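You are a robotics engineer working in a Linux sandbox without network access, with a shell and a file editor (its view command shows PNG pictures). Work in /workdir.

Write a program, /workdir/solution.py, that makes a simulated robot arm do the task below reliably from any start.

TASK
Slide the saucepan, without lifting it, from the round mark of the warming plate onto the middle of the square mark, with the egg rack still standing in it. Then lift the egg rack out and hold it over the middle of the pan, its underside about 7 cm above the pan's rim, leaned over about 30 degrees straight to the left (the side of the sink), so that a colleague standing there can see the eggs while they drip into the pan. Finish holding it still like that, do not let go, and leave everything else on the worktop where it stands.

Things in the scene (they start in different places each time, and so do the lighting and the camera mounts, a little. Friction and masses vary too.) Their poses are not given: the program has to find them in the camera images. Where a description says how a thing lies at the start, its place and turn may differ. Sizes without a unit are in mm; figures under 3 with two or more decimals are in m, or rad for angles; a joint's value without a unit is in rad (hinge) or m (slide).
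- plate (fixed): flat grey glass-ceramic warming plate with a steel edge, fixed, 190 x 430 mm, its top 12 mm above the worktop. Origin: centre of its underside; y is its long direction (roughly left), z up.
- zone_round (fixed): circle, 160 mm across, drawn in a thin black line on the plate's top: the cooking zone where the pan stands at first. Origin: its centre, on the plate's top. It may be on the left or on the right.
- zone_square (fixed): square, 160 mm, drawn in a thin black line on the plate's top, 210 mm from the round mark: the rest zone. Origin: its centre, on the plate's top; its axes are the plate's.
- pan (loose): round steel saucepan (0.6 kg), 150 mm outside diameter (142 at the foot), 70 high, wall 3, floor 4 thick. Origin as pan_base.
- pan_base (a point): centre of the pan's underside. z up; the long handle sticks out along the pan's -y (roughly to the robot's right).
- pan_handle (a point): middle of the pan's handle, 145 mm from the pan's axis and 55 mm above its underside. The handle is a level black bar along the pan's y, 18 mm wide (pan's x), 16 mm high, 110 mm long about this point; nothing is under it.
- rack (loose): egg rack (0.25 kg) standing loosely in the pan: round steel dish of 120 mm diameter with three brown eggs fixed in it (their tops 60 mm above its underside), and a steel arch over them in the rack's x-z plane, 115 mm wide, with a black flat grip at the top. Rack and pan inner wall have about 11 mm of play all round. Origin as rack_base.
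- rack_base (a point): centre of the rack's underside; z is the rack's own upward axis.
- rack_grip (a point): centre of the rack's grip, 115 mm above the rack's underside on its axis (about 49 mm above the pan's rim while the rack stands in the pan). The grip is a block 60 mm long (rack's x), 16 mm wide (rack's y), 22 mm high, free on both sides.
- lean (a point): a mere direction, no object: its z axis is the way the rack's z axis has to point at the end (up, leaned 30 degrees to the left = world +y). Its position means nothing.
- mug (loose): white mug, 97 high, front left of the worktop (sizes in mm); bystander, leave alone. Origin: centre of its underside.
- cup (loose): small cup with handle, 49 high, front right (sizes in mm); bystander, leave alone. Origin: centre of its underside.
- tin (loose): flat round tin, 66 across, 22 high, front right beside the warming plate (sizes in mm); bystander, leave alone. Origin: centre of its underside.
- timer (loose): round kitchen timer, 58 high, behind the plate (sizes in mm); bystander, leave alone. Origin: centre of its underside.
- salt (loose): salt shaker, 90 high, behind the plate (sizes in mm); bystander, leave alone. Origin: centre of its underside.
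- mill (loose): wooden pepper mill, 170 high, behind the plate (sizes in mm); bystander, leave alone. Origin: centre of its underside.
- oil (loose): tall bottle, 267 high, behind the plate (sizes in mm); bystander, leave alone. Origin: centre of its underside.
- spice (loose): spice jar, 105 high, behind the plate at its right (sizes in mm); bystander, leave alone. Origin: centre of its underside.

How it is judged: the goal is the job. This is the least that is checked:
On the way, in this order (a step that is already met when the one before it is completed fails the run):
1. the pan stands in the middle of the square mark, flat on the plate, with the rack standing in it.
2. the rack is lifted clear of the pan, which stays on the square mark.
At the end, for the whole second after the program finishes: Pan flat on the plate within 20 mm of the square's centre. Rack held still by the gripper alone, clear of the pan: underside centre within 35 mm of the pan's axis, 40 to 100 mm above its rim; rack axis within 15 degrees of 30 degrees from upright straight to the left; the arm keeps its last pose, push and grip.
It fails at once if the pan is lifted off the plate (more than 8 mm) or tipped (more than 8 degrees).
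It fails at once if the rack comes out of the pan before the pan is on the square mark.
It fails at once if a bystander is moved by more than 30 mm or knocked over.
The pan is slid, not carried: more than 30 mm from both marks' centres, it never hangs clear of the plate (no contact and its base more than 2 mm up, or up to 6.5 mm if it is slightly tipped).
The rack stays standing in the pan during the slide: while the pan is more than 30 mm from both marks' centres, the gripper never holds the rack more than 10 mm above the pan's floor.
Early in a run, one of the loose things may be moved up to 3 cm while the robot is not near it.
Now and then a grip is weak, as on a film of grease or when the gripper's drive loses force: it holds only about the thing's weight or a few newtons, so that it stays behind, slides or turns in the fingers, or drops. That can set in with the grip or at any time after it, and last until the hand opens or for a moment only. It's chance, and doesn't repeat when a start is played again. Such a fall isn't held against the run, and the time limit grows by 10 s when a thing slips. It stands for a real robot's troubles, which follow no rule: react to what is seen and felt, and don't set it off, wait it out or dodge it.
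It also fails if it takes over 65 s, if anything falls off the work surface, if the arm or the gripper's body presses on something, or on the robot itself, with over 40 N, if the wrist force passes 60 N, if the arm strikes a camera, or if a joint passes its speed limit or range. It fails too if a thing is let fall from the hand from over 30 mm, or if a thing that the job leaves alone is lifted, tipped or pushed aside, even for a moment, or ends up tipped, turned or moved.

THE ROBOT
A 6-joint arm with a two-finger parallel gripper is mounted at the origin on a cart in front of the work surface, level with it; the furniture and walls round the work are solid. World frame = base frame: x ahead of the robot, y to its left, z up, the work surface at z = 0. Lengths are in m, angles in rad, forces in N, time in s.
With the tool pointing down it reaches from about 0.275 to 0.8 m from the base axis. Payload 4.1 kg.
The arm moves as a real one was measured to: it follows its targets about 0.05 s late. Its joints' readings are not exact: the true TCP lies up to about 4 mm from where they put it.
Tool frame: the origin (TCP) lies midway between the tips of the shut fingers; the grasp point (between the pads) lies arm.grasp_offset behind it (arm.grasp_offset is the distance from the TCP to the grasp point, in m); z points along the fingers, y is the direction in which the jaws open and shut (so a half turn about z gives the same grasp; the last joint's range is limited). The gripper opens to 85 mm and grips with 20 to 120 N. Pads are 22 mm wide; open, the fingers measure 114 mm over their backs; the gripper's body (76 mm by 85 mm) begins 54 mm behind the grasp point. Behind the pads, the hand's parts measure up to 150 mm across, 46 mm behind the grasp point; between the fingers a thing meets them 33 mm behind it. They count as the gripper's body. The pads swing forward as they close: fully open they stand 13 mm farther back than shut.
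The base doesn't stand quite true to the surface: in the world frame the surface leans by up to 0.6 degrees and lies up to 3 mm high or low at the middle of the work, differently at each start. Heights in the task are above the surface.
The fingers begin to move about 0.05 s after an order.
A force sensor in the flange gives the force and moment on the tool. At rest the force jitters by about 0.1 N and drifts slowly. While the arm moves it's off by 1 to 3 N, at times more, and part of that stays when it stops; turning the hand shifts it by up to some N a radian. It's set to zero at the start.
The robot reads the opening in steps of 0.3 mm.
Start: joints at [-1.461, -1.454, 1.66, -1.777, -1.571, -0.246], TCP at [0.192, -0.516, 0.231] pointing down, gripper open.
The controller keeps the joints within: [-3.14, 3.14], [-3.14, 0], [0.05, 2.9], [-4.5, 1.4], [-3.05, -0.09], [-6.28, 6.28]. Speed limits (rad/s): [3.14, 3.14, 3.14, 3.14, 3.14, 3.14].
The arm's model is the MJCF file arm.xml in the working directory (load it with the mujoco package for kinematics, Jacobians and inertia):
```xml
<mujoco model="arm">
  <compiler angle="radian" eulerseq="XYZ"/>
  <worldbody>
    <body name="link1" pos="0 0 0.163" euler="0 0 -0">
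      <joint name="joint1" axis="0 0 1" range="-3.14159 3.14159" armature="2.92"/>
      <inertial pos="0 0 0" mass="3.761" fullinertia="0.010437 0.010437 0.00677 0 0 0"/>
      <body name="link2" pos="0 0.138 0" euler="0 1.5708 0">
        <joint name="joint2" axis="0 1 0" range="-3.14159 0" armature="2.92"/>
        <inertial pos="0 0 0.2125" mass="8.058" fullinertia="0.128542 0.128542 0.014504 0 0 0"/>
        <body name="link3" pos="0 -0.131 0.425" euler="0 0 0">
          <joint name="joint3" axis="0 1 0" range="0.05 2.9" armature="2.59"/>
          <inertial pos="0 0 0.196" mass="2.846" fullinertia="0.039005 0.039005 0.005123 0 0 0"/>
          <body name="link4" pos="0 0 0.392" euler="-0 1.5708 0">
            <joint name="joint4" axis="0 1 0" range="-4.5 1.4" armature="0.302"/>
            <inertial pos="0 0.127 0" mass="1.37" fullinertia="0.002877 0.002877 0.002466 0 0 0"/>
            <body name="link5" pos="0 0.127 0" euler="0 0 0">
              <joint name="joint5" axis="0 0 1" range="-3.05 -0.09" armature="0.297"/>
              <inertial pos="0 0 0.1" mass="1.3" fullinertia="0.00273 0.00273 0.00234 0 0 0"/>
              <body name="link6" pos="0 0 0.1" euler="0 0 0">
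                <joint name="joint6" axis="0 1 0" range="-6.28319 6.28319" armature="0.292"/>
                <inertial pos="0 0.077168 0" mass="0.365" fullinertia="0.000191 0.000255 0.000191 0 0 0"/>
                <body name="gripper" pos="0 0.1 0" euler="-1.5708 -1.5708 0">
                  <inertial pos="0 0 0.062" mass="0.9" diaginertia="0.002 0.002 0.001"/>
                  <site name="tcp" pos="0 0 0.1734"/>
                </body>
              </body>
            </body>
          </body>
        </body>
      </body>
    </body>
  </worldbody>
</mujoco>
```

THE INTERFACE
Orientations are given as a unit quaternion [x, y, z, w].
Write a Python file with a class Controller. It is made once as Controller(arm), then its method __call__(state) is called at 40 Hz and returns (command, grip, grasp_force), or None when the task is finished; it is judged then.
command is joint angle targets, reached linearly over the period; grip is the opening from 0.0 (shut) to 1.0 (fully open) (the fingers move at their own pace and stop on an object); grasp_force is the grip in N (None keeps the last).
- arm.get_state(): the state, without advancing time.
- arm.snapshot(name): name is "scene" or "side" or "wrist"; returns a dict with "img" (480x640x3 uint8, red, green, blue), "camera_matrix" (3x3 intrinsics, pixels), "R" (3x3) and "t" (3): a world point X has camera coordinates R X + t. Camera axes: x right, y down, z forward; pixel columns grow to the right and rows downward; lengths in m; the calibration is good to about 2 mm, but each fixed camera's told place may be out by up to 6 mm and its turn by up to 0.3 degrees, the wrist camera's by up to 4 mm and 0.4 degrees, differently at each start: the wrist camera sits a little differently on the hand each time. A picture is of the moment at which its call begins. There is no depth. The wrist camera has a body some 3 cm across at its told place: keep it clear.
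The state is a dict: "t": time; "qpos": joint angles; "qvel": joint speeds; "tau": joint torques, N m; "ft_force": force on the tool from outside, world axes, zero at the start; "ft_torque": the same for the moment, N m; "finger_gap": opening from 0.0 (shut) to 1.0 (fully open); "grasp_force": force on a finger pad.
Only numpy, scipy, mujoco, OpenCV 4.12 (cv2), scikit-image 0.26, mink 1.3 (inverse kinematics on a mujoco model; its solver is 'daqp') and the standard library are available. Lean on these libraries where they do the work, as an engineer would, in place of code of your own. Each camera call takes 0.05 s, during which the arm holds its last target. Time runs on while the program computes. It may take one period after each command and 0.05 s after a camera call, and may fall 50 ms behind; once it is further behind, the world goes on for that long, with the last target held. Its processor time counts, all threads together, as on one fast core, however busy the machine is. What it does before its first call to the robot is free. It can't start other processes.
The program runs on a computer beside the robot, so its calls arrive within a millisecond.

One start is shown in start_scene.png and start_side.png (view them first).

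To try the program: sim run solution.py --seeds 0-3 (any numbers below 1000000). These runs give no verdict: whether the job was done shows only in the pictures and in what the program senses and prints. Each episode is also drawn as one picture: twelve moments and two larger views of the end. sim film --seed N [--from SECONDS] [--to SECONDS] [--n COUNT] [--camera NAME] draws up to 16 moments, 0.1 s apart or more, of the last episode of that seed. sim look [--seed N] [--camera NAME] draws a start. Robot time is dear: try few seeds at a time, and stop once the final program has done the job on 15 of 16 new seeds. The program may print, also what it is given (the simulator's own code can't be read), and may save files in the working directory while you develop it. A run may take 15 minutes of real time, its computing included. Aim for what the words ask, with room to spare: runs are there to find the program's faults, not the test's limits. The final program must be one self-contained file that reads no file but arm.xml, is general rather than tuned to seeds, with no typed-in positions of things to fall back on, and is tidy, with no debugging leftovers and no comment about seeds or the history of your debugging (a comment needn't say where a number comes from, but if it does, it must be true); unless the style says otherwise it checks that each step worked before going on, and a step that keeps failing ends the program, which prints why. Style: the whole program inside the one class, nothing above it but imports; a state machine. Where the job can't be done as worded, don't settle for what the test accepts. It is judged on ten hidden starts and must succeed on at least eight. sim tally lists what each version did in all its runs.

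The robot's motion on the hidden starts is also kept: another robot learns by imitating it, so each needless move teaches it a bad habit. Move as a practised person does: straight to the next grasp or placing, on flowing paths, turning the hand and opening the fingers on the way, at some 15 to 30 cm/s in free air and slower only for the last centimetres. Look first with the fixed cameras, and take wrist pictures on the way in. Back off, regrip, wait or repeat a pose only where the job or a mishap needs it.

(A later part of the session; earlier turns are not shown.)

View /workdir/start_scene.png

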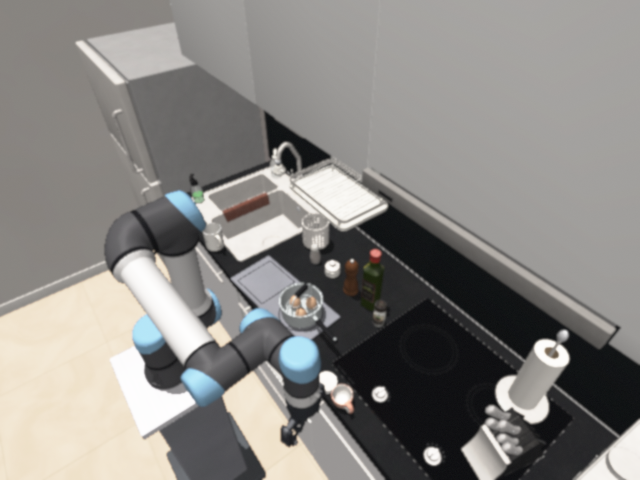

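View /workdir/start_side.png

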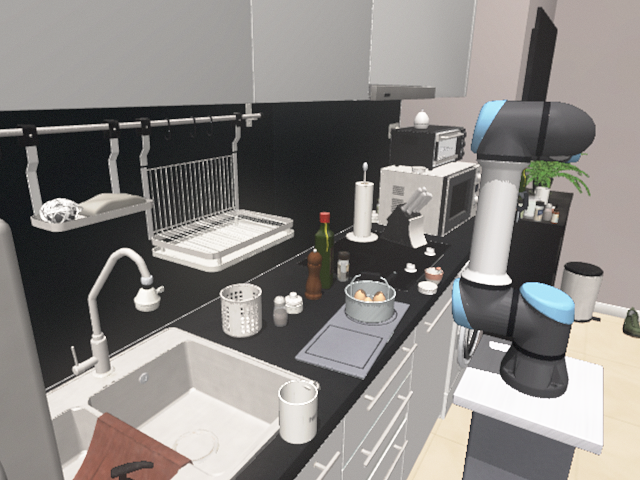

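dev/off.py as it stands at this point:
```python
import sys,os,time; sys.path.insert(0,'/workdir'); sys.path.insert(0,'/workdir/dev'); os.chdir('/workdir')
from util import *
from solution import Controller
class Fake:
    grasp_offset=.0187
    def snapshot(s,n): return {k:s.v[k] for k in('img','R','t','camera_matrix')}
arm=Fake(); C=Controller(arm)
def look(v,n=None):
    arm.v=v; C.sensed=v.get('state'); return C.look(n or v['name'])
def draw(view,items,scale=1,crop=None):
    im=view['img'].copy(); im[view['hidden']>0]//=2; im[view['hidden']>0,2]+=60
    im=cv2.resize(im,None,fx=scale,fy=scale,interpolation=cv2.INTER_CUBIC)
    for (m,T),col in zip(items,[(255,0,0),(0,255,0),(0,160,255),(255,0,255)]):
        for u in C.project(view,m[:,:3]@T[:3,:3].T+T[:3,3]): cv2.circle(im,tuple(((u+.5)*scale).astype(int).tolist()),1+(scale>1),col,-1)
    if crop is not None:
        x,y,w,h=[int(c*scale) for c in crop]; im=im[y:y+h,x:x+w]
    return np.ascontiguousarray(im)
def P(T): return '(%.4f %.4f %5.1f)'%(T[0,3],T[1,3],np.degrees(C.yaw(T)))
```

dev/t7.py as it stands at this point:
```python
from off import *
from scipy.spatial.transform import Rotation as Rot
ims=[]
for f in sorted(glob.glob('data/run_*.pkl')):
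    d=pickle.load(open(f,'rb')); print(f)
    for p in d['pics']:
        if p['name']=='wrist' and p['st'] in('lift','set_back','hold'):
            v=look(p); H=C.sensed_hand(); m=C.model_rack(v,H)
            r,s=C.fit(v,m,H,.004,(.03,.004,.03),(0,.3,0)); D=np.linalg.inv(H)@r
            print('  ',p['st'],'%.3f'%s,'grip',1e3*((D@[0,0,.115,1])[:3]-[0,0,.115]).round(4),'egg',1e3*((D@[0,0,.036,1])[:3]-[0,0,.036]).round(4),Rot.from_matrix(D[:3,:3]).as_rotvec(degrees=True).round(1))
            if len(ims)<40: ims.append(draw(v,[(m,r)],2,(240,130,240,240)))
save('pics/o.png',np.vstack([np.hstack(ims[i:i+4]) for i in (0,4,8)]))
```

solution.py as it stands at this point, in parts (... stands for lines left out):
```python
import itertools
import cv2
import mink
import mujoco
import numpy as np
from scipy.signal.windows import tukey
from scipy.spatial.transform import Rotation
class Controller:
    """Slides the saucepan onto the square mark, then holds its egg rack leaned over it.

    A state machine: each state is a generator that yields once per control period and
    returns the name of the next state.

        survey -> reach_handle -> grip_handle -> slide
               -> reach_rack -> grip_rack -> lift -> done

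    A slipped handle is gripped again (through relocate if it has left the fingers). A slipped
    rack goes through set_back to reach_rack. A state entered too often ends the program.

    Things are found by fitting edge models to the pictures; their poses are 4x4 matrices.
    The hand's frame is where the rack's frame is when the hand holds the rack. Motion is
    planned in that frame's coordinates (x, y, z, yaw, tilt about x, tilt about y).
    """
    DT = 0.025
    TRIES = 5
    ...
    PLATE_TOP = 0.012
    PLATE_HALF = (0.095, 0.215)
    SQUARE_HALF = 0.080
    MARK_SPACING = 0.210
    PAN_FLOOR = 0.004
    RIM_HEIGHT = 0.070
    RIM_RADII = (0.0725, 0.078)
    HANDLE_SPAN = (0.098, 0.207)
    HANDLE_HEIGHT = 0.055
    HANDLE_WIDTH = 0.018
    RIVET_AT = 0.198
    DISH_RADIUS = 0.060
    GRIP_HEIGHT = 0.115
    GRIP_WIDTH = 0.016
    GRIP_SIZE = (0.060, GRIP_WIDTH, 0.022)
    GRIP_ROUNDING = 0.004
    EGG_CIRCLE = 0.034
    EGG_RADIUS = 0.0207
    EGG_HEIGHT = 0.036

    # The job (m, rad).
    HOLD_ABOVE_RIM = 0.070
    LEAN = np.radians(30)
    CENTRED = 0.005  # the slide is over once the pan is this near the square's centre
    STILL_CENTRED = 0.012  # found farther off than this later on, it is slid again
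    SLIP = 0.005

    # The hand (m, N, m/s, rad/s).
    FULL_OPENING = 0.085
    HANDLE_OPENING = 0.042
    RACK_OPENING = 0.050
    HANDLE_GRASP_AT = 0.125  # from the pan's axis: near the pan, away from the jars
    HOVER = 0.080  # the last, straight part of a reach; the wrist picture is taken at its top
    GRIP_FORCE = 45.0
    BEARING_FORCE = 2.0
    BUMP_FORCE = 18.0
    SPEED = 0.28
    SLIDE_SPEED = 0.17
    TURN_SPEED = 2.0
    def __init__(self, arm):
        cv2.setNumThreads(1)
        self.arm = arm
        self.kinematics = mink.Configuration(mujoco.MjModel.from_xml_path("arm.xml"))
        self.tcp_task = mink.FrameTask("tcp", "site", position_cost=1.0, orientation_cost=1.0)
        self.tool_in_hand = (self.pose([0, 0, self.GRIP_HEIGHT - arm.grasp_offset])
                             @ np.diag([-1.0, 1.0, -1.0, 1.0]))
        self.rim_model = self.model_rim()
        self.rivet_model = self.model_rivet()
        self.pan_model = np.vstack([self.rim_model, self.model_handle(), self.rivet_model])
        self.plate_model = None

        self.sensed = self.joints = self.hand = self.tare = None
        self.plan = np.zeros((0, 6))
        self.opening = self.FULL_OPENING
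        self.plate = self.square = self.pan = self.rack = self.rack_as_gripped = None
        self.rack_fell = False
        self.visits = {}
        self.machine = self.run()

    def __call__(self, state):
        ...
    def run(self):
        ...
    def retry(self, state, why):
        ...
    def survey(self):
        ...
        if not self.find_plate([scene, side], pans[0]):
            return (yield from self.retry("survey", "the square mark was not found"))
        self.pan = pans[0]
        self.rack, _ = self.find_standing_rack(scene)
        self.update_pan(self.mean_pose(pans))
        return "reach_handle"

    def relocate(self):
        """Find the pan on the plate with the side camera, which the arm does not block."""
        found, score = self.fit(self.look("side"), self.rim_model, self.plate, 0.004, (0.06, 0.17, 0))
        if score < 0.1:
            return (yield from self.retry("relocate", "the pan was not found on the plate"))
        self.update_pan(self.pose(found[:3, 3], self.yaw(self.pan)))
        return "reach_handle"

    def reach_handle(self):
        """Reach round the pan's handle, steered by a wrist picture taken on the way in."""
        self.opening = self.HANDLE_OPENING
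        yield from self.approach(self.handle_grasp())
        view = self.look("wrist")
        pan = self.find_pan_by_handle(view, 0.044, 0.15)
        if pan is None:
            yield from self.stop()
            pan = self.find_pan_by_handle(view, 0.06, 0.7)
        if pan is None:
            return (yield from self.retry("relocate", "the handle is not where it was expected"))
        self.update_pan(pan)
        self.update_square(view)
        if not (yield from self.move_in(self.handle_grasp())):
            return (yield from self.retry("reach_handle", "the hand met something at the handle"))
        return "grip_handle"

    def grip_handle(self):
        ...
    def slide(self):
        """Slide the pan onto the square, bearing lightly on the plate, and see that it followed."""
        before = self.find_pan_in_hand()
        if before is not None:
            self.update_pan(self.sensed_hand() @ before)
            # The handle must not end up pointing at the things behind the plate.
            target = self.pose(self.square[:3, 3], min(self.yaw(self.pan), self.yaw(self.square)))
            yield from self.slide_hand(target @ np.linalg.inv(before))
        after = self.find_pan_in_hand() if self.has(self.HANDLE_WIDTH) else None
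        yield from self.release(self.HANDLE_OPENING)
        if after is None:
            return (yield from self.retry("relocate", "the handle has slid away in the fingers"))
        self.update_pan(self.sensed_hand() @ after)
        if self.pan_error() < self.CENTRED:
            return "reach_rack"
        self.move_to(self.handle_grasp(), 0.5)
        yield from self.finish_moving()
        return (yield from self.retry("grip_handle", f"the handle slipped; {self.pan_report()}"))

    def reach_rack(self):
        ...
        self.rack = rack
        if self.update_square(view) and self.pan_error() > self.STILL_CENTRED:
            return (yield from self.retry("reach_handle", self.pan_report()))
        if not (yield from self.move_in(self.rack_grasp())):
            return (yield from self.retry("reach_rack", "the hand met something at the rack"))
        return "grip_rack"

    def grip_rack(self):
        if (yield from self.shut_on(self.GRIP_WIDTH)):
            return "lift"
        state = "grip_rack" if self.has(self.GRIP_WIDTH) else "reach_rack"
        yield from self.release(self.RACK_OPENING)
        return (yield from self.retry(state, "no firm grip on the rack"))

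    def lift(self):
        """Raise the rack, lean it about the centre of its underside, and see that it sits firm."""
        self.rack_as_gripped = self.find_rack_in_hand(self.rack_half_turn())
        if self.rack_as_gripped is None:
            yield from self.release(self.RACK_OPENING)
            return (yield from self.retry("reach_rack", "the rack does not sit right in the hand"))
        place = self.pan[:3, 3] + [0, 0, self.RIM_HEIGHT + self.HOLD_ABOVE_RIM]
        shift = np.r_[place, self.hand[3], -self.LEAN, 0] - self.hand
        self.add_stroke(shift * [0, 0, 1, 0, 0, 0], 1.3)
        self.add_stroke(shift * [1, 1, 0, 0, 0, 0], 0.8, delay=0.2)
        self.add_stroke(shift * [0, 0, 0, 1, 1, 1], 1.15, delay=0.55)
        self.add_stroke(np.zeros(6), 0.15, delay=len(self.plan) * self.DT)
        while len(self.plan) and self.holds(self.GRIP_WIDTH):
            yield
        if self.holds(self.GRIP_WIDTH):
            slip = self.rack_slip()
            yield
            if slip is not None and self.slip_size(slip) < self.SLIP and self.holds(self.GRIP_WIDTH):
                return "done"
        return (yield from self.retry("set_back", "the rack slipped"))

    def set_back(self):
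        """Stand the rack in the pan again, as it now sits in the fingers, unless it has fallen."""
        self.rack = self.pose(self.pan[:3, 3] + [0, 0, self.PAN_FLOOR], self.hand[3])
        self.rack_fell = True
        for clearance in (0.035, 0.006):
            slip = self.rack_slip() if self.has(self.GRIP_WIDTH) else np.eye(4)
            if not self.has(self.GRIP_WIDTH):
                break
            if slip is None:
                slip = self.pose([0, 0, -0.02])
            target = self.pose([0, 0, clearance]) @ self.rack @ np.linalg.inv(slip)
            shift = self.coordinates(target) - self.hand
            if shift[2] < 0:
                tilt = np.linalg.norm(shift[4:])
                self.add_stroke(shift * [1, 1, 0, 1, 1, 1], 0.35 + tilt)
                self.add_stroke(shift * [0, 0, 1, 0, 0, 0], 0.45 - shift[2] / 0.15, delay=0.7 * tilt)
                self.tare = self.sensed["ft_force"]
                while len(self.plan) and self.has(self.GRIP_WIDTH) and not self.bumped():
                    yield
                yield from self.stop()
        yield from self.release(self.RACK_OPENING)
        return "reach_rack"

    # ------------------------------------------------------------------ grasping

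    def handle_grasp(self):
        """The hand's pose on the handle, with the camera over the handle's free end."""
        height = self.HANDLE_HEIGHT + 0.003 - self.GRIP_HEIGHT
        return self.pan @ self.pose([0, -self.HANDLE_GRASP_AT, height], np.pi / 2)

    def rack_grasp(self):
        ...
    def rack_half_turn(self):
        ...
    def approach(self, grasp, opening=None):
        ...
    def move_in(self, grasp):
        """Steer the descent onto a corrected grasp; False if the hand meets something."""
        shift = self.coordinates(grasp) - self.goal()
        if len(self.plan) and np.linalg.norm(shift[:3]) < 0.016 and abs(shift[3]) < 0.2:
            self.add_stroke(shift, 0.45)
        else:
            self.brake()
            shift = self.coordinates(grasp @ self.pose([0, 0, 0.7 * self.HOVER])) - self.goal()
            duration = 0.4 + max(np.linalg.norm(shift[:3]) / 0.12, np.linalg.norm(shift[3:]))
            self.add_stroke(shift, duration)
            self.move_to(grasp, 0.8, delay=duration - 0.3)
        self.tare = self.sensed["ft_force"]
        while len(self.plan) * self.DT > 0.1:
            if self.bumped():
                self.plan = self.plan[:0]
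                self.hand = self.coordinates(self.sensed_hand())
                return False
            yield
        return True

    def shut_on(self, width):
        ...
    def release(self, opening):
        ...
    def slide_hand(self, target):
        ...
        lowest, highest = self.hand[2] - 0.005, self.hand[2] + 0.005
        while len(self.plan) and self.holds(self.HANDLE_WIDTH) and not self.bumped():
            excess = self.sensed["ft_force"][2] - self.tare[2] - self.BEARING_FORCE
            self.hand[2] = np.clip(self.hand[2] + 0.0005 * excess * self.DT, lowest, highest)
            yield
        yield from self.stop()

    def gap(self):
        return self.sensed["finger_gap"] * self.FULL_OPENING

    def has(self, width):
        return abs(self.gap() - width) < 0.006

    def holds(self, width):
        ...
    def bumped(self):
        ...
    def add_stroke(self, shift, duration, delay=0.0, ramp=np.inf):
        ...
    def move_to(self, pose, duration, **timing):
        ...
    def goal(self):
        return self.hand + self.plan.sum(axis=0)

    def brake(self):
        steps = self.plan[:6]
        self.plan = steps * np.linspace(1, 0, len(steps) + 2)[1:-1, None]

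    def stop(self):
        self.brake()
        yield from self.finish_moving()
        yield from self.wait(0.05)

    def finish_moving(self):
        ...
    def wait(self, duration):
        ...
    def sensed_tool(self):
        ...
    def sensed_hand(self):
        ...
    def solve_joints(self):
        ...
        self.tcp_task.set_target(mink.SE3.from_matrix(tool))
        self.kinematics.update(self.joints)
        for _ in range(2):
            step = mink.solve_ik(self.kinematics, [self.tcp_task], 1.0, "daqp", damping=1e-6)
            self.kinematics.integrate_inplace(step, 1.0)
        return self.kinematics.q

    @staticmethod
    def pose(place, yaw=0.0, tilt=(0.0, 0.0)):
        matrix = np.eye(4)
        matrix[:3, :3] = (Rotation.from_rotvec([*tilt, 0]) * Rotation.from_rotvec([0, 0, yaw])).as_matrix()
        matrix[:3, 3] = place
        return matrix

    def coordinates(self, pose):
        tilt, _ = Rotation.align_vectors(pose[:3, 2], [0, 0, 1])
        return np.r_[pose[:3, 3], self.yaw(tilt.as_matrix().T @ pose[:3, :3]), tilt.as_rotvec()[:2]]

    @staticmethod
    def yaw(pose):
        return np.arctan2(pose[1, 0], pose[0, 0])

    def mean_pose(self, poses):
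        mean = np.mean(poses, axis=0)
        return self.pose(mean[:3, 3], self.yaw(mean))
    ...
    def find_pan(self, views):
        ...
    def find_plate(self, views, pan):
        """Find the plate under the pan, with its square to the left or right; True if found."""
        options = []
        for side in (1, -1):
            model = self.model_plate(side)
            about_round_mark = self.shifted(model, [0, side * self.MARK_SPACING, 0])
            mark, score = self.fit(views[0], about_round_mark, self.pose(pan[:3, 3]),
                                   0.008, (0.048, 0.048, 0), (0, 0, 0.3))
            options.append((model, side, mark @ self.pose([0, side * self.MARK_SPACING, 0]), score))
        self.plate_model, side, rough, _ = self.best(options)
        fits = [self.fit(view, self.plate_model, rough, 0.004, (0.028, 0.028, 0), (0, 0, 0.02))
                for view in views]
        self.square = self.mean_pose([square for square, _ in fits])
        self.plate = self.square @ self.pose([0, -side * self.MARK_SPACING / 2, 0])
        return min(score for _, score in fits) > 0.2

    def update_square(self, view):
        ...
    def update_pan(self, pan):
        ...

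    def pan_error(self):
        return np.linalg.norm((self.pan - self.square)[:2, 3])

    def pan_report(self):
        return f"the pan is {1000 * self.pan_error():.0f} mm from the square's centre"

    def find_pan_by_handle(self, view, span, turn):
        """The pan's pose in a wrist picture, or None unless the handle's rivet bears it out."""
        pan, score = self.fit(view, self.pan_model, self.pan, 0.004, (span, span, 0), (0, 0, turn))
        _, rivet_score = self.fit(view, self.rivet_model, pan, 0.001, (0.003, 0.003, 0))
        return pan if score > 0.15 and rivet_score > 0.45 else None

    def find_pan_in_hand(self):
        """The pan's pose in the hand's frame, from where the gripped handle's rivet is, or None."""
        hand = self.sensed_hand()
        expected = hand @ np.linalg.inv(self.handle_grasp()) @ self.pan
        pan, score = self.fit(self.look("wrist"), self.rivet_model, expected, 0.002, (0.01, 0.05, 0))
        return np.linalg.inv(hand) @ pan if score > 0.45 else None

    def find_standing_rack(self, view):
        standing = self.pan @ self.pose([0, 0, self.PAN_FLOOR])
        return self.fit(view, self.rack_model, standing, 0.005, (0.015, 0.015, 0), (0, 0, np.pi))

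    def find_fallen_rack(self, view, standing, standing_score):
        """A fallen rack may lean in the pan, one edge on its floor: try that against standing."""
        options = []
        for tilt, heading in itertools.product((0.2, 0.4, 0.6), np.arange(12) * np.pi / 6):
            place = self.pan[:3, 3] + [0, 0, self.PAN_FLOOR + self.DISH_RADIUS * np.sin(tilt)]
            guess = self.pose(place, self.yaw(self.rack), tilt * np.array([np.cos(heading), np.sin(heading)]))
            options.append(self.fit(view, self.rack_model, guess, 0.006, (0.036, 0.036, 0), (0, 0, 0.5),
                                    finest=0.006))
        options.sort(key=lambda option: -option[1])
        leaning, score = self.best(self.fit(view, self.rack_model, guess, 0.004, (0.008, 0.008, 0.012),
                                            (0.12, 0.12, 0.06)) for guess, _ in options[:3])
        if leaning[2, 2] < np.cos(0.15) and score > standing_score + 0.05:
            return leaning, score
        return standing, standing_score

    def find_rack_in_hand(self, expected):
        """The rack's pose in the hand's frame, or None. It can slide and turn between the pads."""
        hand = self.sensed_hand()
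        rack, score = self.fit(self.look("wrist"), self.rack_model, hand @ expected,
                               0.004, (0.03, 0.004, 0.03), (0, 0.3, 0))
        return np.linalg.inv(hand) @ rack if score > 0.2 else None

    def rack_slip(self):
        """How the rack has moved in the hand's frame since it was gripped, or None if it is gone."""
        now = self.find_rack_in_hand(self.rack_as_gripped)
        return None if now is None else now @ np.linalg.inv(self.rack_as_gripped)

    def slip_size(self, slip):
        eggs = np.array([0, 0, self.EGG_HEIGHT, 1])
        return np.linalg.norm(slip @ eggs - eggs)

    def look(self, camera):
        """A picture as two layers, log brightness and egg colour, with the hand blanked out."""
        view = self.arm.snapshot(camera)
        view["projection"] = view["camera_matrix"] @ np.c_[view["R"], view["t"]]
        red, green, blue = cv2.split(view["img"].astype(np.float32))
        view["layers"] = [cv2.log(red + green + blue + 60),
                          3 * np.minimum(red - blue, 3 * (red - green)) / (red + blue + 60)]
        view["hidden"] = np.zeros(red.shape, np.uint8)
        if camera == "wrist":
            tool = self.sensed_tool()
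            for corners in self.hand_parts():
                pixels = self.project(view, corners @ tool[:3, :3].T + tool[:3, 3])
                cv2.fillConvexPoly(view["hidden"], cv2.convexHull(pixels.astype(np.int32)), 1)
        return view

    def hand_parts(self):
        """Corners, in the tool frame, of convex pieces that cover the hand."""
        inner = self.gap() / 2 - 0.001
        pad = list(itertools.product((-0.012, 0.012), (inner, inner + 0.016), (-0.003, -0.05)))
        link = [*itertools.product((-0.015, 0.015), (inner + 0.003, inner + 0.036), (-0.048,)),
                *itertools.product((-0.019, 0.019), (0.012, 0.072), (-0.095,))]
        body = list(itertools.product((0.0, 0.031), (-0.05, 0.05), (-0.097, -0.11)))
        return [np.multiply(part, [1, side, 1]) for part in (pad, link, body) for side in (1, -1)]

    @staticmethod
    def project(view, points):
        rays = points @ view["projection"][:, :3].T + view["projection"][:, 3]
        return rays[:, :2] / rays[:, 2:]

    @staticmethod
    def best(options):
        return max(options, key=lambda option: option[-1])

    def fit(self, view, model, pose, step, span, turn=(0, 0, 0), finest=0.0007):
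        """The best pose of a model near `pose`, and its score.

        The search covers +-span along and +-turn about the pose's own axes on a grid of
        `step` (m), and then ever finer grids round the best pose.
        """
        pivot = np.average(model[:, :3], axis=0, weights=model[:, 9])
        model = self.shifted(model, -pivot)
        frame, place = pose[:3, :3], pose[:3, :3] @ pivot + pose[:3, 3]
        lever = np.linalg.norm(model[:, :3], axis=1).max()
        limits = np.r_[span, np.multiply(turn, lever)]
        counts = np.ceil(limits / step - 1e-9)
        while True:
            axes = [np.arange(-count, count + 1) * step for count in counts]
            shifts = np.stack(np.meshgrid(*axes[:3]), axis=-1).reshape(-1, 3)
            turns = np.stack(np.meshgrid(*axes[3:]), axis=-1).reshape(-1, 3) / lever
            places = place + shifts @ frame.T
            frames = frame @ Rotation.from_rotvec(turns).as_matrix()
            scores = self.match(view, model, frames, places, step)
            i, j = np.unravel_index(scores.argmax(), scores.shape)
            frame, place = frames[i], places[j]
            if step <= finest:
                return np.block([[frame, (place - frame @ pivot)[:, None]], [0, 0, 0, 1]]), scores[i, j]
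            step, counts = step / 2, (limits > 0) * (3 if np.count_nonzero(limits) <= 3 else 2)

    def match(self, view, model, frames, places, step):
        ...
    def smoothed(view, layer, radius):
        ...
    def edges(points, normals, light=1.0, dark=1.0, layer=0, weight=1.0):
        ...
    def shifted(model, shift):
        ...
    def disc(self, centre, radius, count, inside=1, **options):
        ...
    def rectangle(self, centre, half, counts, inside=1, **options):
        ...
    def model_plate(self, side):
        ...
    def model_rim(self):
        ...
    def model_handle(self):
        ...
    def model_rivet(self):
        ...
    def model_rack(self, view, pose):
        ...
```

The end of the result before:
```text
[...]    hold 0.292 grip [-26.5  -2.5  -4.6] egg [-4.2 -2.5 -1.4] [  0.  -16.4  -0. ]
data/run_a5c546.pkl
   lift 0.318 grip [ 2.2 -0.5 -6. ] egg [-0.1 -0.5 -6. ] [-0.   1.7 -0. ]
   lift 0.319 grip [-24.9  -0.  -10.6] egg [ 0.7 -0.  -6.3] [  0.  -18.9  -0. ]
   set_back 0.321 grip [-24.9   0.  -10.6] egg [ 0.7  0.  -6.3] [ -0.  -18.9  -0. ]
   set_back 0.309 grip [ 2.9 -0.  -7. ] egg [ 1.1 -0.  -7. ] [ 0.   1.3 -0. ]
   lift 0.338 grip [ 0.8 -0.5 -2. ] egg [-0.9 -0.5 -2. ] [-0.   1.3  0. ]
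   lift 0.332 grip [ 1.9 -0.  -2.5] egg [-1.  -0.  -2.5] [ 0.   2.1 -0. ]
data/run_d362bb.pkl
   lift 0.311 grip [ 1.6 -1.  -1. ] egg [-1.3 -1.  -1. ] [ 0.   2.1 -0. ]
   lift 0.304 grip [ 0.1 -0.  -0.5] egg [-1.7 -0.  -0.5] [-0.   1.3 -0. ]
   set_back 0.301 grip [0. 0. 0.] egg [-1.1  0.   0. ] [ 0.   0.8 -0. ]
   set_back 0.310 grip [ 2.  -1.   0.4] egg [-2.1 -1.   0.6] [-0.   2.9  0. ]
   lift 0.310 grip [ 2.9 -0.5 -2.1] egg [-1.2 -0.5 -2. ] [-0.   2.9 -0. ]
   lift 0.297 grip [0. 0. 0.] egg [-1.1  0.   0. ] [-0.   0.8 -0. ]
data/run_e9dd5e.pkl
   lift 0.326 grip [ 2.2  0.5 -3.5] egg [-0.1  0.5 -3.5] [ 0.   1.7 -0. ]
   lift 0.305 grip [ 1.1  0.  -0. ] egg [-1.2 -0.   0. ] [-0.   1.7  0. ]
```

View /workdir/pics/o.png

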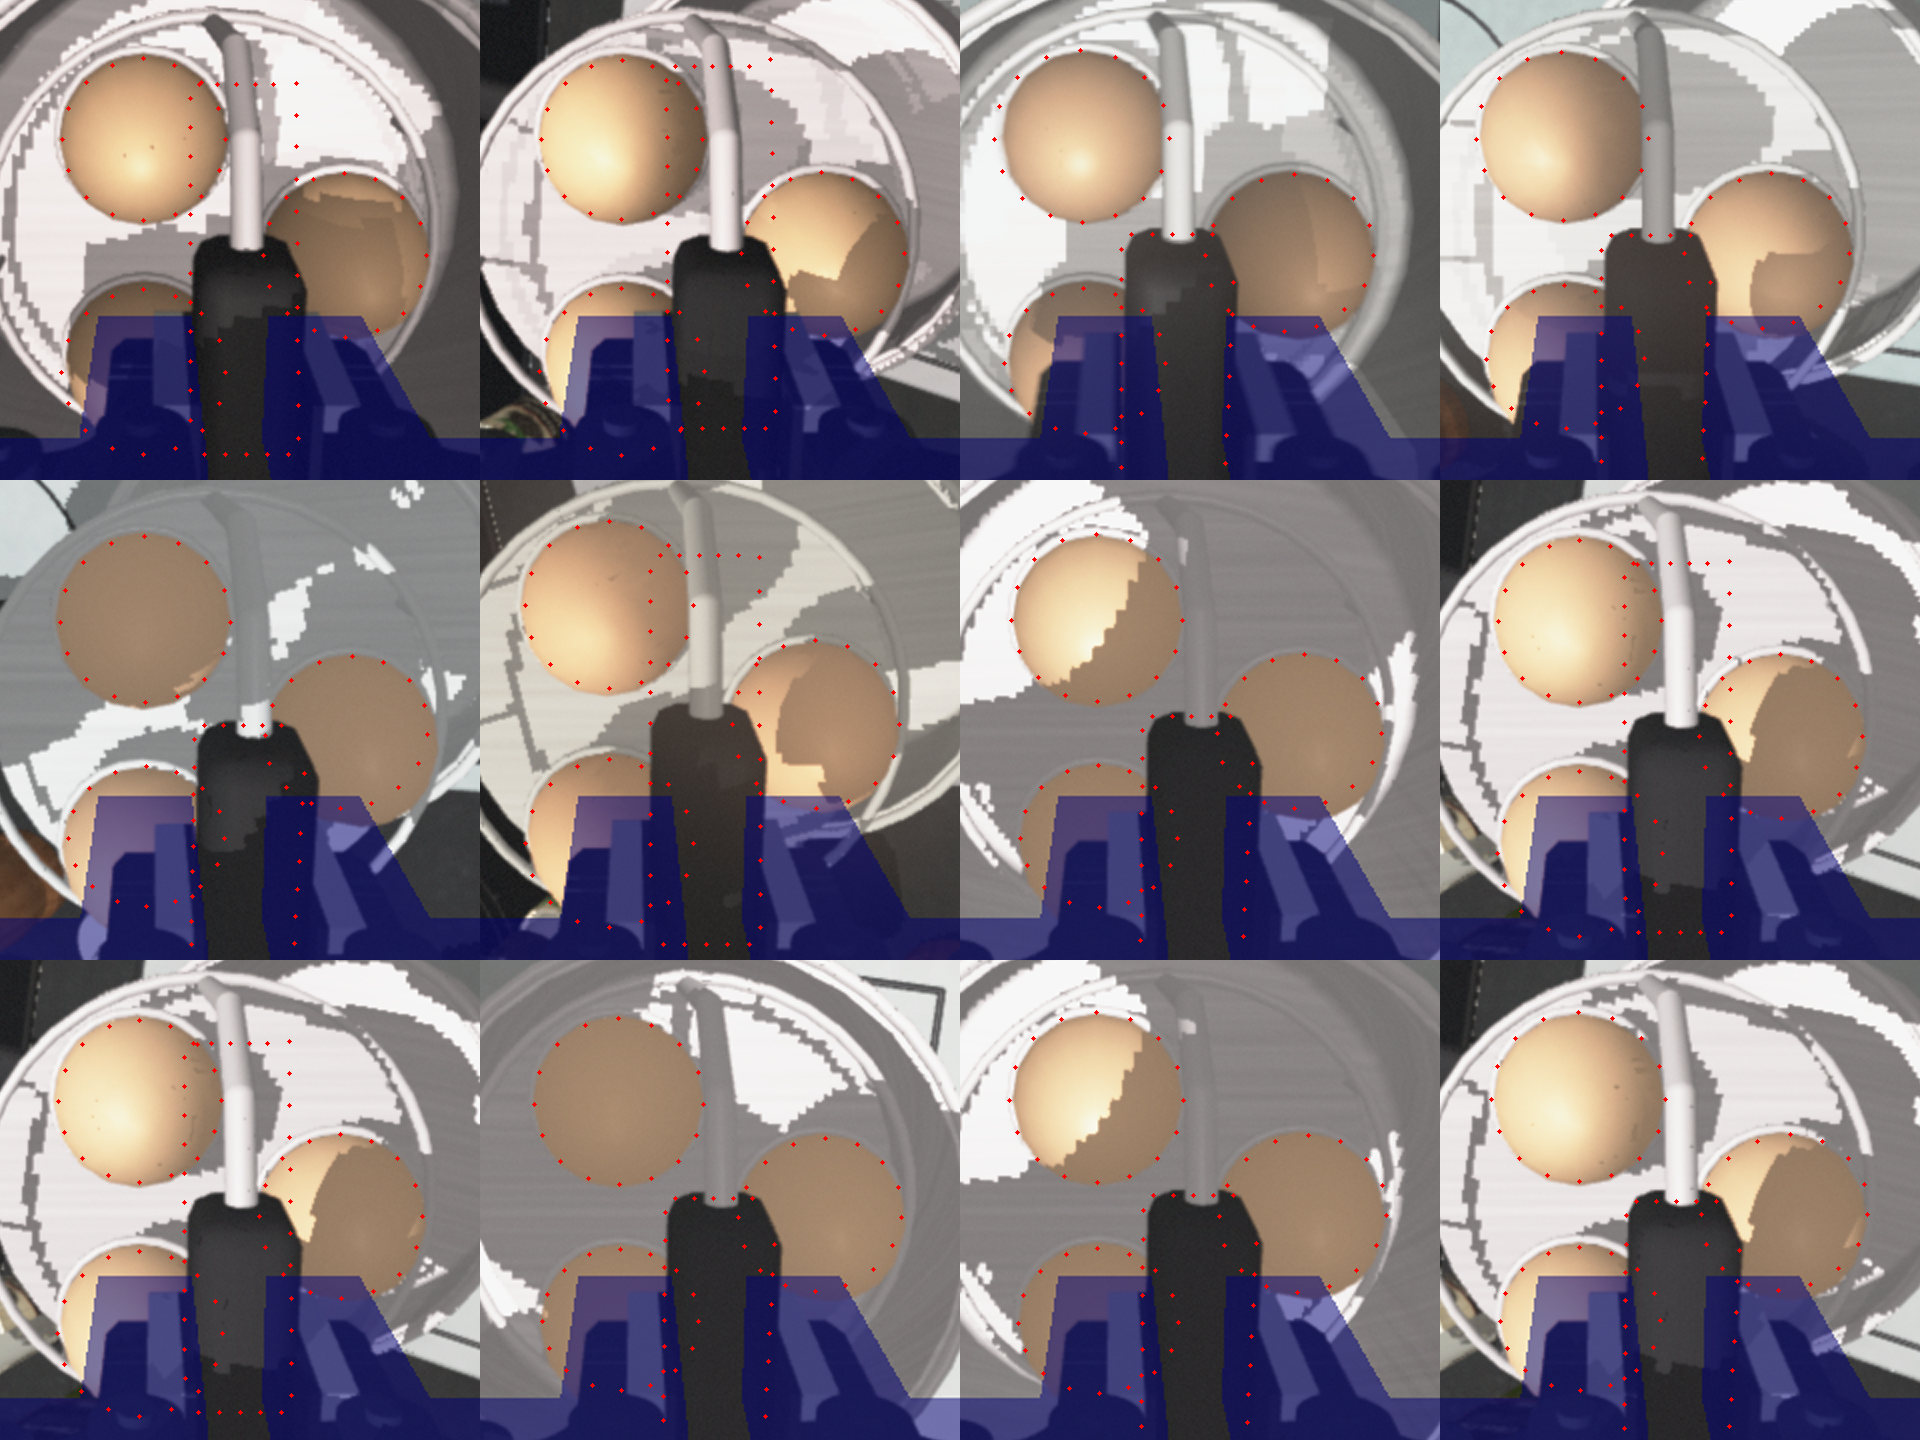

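```bash
cd /workdir; python - <<'E'
s=open('solution.py').read()
def rep(a,b,cnt=1):
    global s
    assert s.count(a)>=1,a
    s=s.replace(a,b)
def between(a,b,new):
    global s
    i=s.index(a); j=s.index(b,i); s=s[:i]+new+s[j:]
rep("    SLIP = 0.005\n","    SLIP_PIXELS = 7.0  # a held rack that moves this far in the wrist picture has slipped\n")
rep("HANDLE_GRASP_AT = 0.125","HANDLE_GRASP_AT = 0.118")
rep("        self.plate = self.square = self.pan = self.rack = self.rack_as_gripped = None\n","        self.square = self.square_from_side = self.pan = self.rack = self.rack_as_gripped = None\n")
between("    def relocate(self):","    def reach_handle",'''    def relocate(self):
        """Find the pan with the side camera, which the arm does not block.

        Its place is taken relative to the square as that camera saw it, so the camera's error cancels.
        """
        seen, score = self.fit(self.look("side"), self.rim_model, self.square_from_side,
                               0.004, (0.06, self.MARK_SPACING + 0.05, 0))
        if score < 0.1:
            return (yield from self.retry("relocate", "the pan was not found on the plate"))
        self.update_pan(self.pose((seen - self.square_from_side + self.square)[:3, 3], self.yaw(self.pan)))
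        return "reach_rack" if self.pan_error() < self.STILL_CENTRED else "reach_handle"

''')
between("        before = self.find_pan_in_hand()","        after = ",'''        before = self.find_pan_in_hand()
        if before is None:
            before = np.linalg.inv(self.handle_grasp()) @ self.pan
        # The handle must not end up pointing at the things behind the plate.
        target = self.pose(self.square[:3, 3], min(self.yaw(self.pan), self.yaw(self.square)))
        yield from self.slide_hand(target @ np.linalg.inv(before))
        self.update_pan(self.sensed_hand() @ before)
''')
rep('"the handle has slid away in the fingers"','"the handle is not seen in the fingers"')
between("    def grip_rack(self):","    # ------------------------------------------------------------------ grasping",'''    def grip_rack(self):
        """Grip the rack and note how it sits in the hand."""
        if (yield from self.shut_on(self.GRIP_WIDTH)):
            self.rack_as_gripped, _ = self.find_rack_in_hand(self.rack_half_turn())
            if self.rack_as_gripped is not None:
                self.rack_fell = False
                return "lift"
            state, why = "reach_rack", "the rack does not sit right in the hand"
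        else:
            state, why = "grip_rack" if self.has(self.GRIP_WIDTH) else "reach_rack", "no firm grip on the rack"
        yield from self.release(self.RACK_OPENING)
        return (yield from self.retry(state, why))

    def lift(self):
        """Raise the rack, lean it about the centre of its underside, and see that it sits firm."""
        place = self.pan[:3, 3] + [0, 0, self.RIM_HEIGHT + self.HOLD_ABOVE_RIM]
        shift = np.r_[place, self.hand[3], -self.LEAN, 0] - self.hand
        self.add_stroke(shift * [0, 0, 1, 0, 0, 0], 1.3)
        self.add_stroke(shift * [1, 1, 0, 0, 0, 0], 0.8, delay=0.2)
        self.add_stroke(shift * [0, 0, 0, 1, 1, 1], 1.15, delay=0.55)
        while len(self.plan) and self.holds(self.GRIP_WIDTH):
            yield
        arrived = not len(self.plan)
        yield from self.stop()
        if self.holds(self.GRIP_WIDTH):
            _, pixels = self.find_rack_in_hand(self.rack_as_gripped)
            yield
            if pixels < self.SLIP_PIXELS and self.holds(self.GRIP_WIDTH):
                return "done" if arrived else (yield from self.retry("lift", "the grip eased for a moment"))
        print(f"{self.sensed['t']:.1f} s: the rack slipped")
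        return "set_back"

    def set_back(self):
        """Stand the rack in the pan again, as it now sits in the fingers, unless it has fallen."""
        standing = self.pose(self.pan[:3, 3] + [0, 0, self.PAN_FLOOR], self.hand[3])
        self.rack = standing @ self.rack_half_turn()
        for clearance in (0.035, 0.006):
            if self.has(self.GRIP_WIDTH):
                now, _ = self.find_rack_in_hand(self.rack_as_gripped)
                slip = self.pose([0, 0, -0.02]) if now is None else now @ np.linalg.inv(self.rack_as_gripped)
                yield from self.lower_hand(self.pose([0, 0, clearance]) @ standing @ np.linalg.inv(slip))
        self.rack_fell = not self.has(self.GRIP_WIDTH) or now is None or self.bumped()
        yield from self.release(self.RACK_OPENING)
        if self.rack_fell:
            return "reach_rack"
        self.move_to(standing, 0.5)
        yield from self.finish_moving()
        return "grip_rack"

''')
rep('''    def gap(self):''','''    def lower_hand(self, target):
        """Right the held rack and lower it to `target`; stop early if it falls or meets something."""
        shift = self.coordinates(target) - self.hand
        tilt = np.linalg.norm(shift[4:])
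        self.tare = self.sensed["ft_force"]
        if shift[2] < 0:
            self.add_stroke(shift * [1, 1, 0, 1, 1, 1], 0.35 + tilt)
            self.add_stroke(shift * [0, 0, 1, 0, 0, 0], 0.45 - shift[2] / 0.15, delay=0.7 * tilt)
        while len(self.plan) and self.has(self.GRIP_WIDTH):
            if self.bumped():
                return self.freeze()
            yield
        yield from self.stop()

    def gap(self):''')
rep('''                self.plan = self.plan[:0]
                self.hand = self.coordinates(self.sensed_hand())
                return False''','''                self.freeze()
                return False''')
rep('''    def stop(self):''','''    def freeze(self):
        self.plan = self.plan[:0]
        self.hand = self.coordinates(self.sensed_hand())

    def stop(self):''')
rep('''            options.append((model, side, mark @ self.pose([0, side * self.MARK_SPACING, 0]), score))
        self.plate_model, side, rough, _ = self.best(options)''','''            options.append((model, mark @ self.pose([0, side * self.MARK_SPACING, 0]), score))
        self.plate_model, rough, _ = self.best(options)''')
rep("        self.plate = self.square @ self.pose([0, -side * self.MARK_SPACING / 2, 0])\n","        self.square_from_side = fits[1][0]\n")
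between("    def find_pan_by_handle","    def look(self",'''    def find_pan_by_handle(self, view, span, turn):
        """The pan's pose in a wrist picture, or None unless the handle's rivet bears it out."""
        pan, score = self.fit(view, self.pan_model, self.pan, 0.004, (span, span, 0), (0, 0, turn))
        return pan if score > 0.1 and self.find_rivet(view, pan, (0.002, 0.002, 0)) is not None else None

    def find_pan_in_hand(self):
        """The pan's pose in the hand's frame, from where the gripped handle's rivet is, or None."""
        hand = self.sensed_hand()
        expected = hand @ np.linalg.inv(self.handle_grasp()) @ self.pan
        pan = self.find_rivet(self.look("wrist"), expected, (0.008, 0.05, 0))
        return None if pan is None else np.linalg.inv(hand) @ pan

    def find_rivet(self, view, pan, span):
        """The pan's pose that puts the rivet on a spot that is darker all round, or None."""
        pan, _ = self.fit(view, self.rivet_model, pan, 0.002, span)
        weakest = min(self.match(view, quarter, [pan[:3, :3]], pan[None, :3, 3], 0.001).item()
                      for quarter in np.split(self.rivet_model, 4))
        return pan if weakest > 0.12 else None

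    def find_standing_rack(self, view):
        """The rack standing in the pan, and its score: first at any turn, then in detail."""
        rack = self.pan @ self.pose([0, 0, self.PAN_FLOOR])
        rack, _ = self.fit(view, self.model_rack(view, rack), rack, 0.005, (0.015, 0.015, 0), (0, 0, np.pi),
                           finest=0.005)
        return self.fit(view, self.model_rack(view, rack), rack, 0.003, (0.006, 0.006, 0), (0, 0, 0.15))

    def find_fallen_rack(self, view, standing, standing_score):
        """A fallen rack may lean in the pan, one edge on its floor: try that against standing."""
        options = []
        for tilt, heading in itertools.product((0.2, 0.4, 0.6), np.arange(12) * np.pi / 6):
            place = self.pan[:3, 3] + [0, 0, self.PAN_FLOOR + self.DISH_RADIUS * np.sin(tilt)]
            guess = self.pose(place, self.yaw(self.rack), tilt * np.array([np.cos(heading), np.sin(heading)]))
            options.append(self.fit(view, self.model_rack(view, guess), guess, 0.006, (0.036, 0.036, 0),
                                    (0, 0, 0.5), finest=0.006))
        options.sort(key=lambda option: -option[1])
        leaning, score = self.best(self.fit(view, self.model_rack(view, guess), guess, 0.004,
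                                            (0.008, 0.008, 0.012), (0.12, 0.12, 0.06), finest=0.001)
                                   for guess, _ in options[:3])
        if leaning[2, 2] < np.cos(0.15) and score > standing_score + 0.05:
            return leaning, score
        return standing, standing_score

    def find_rack_in_hand(self, expected):
        """The held rack's pose in the hand's frame (or None), and how many pixels it is from `expected`.

        The rack can slide between the pads and turn about them; the eggs and the end of the grip
        that faces the camera show both.
        """
        view, hand = self.look("wrist"), self.sensed_hand()
        model = self.model_rack(view, hand @ expected)
        near_end = (model[:, 3:6] @ expected[0, :3] < -0.7) & (model[:, 8] == 0)
        model[near_end, 9] *= 2
        model = model[near_end | (model[:, 8] == 1)]
        rack, score = self.fit(view, model, hand @ expected, 0.003, (0.006, 0.003, 0.03), (0, 0.4, 0),
                               pivot=np.array([0, 0, self.GRIP_HEIGHT]))
        if score < 0.25:
            return None, np.inf
        moved = self.project(view, model[:, :3], rack) - self.project(view, model[:, :3], hand @ expected)
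        return np.linalg.inv(hand) @ rack, np.linalg.norm(moved, axis=1).max()

''')
rep("self.project(view, corners @ tool[:3, :3].T + tool[:3, 3])","self.project(view, corners, tool)")
between("    def project(view, points):","    @staticmethod\n    def best",'''    def project(view, points, pose=np.eye(4)):
        projection = view["projection"] @ pose
        rays = points @ projection[:, :3].T + projection[:, 3]
        return rays[:, :2] / rays[:, 2:]

''')
rep("turn=(0, 0, 0), finest=0.0007):","turn=(0, 0, 0), finest=0.0008, pivot=None):")
rep("        pivot = np.average(model[:, :3], axis=0, weights=model[:, 9])\n","        if pivot is None:\n            pivot = np.average(model[:, :3], axis=0, weights=model[:, 9])\n")
open('solution.py','w').write(s)
E
cat > dev/t7.py <<'E'
from off import *
from scipy.spatial.transform import Rotation as Rot
of=C.fit; last=[0]
def fit(*a,**k):
    r=of(*a,**k); last[0]=r[1]; return r
C.fit=fit
for f in sorted(glob.glob('data/run_*.pkl')):
    d=pickle.load(open(f,'rb')); print(f); base=None
    for p in d['pics']:
        if p['name']=='wrist' and p['st']=='reach_rack': base=None
        if p['name']=='wrist' and p['st'] in('lift','set_back','hold','grip_rack'):
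            v=look(p); t=time.time(); D,px=C.find_rack_in_hand(np.eye(4) if base is None else base)
            print('  ','base' if base is None else '    ','%.3f %.1f px'%(last[0],px),'grip',1e3*((D@[0,0,.115,1])[:3]-[0,0,.115]).round(4),'egg',1e3*((D@[0,0,.036,1])[:3]-[0,0,.036]).round(4),Rot.from_matrix(D[:3,:3]).as_rotvec(degrees=True).round(1),round(time.time()-t,3))
            if base is None: base=D
E
OMP_NUM_THREADS=1 python dev/t7.py
(for s in $(seq 28 123); do p=$(sim look --seed $s --camera scene | awk '{print $2}'); mv $p data/scene_$s.png; done)
```

```text
data/run_2e901c.pkl
   base 0.497 5.7 px grip [ 2.1  0.7 -1.6] egg [-1.   0.7 -1.5] [-0.   2.2  0. ] 0.045
        0.500 0.9 px grip [ 2.1  0.7 -2.3] egg [-1.   0.7 -2.3] [0.  2.2 0. ] 0.062
data/run_3b702e.pkl
   base 0.467 12.5 px grip [ 0.7 -3.8 -2.3] egg [-1.2 -3.8 -2.3] [ 0.   1.3 -0. ] 0.068
        0.484 1.7 px grip [ 0.7 -3.7 -0.8] egg [-1.8 -3.7 -0.7] [ 0.   1.8 -0. ] 0.063
data/run_97d729.pkl
   base 0.501 8.7 px grip [1.4 0.8 3. ] egg [-1.7  0.8  3. ] [-0.   2.2  0. ] 0.037
data/run_9bbd68.pkl
   base 0.478 11.8 px grip [-1.6 -3.   3.7] egg [-4.6 -3.   3.8] [ 0.   2.2 -0. ] 0.067
data/run_a5c546.pkl
   base 0.482 4.4 px grip [ 1.4 -0.8 -0.8] egg [-1.1 -0.8 -0.8] [ 0.   1.8 -0. ] 0.061
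        0.494 2.4 px grip [ 1.4 -0.  -1.5] egg [-0.5 -0.  -1.5] [ 0.   1.3 -0. ] 0.065
        0.496 2.4 px grip [ 1.4 -0.  -1.5] egg [-0.5 -0.  -1.5] [-0.   1.3 -0. ] 0.035
        0.476 2.4 px grip [ 1.4 -0.  -1.5] egg [-0.5 -0.  -1.5] [ 0.   1.3 -0. ] 0.048
   base 0.481 5.7 px grip [ 1.4 -0.8 -2.3] egg [-1.  -0.8 -2.3] [-0.   1.8  0. ] 0.065
        0.495 0.0 px grip [ 1.4 -0.8 -2.3] egg [-1.  -0.8 -2.3] [-0.   1.8  0. ] 0.06
data/run_d362bb.pkl
   base 0.478 7.3 px grip [ 2.2 -0.7 -0.1] egg [-1.5 -0.7  0. ] [-0.   2.7 -0. ] 0.061
        0.491 0.9 px grip [ 2.1 -0.8 -0.8] egg [-1.6 -0.8 -0.7] [-0.   2.7 -0. ] 0.036
        0.491 0.9 px grip [ 2.1 -0.7 -0.8] egg [-1.6 -0.7 -0.7] [-0.   2.7 -0. ] 0.048
        0.480 1.8 px grip [ 2.8 -0.7 -1.6] egg [-1.5 -0.7 -1.5] [-0.   3.1  0. ] 0.067
   base 0.477 7.3 px grip [ 2.2 -0.7 -0.1] egg [-1.5 -0.7  0. ] [0.  2.7 0. ] 0.069
        0.486 2.1 px grip [ 1.6 -0.7  1.5] egg [-1.5 -0.7  1.6] [-0.   2.2  0. ] 0.067
data/run_e9dd5e.pkl
   base 0.488 5.2 px grip [ 1.4  0.7 -0. ] egg [-1.1  0.7 -0. ] [-0.   1.8  0. ] 0.036
        0.491 1.7 px grip [ 2.1  0.7 -1.6] egg [-1.   0.7 -1.5] [-0.   2.2  0. ] 0.044
```

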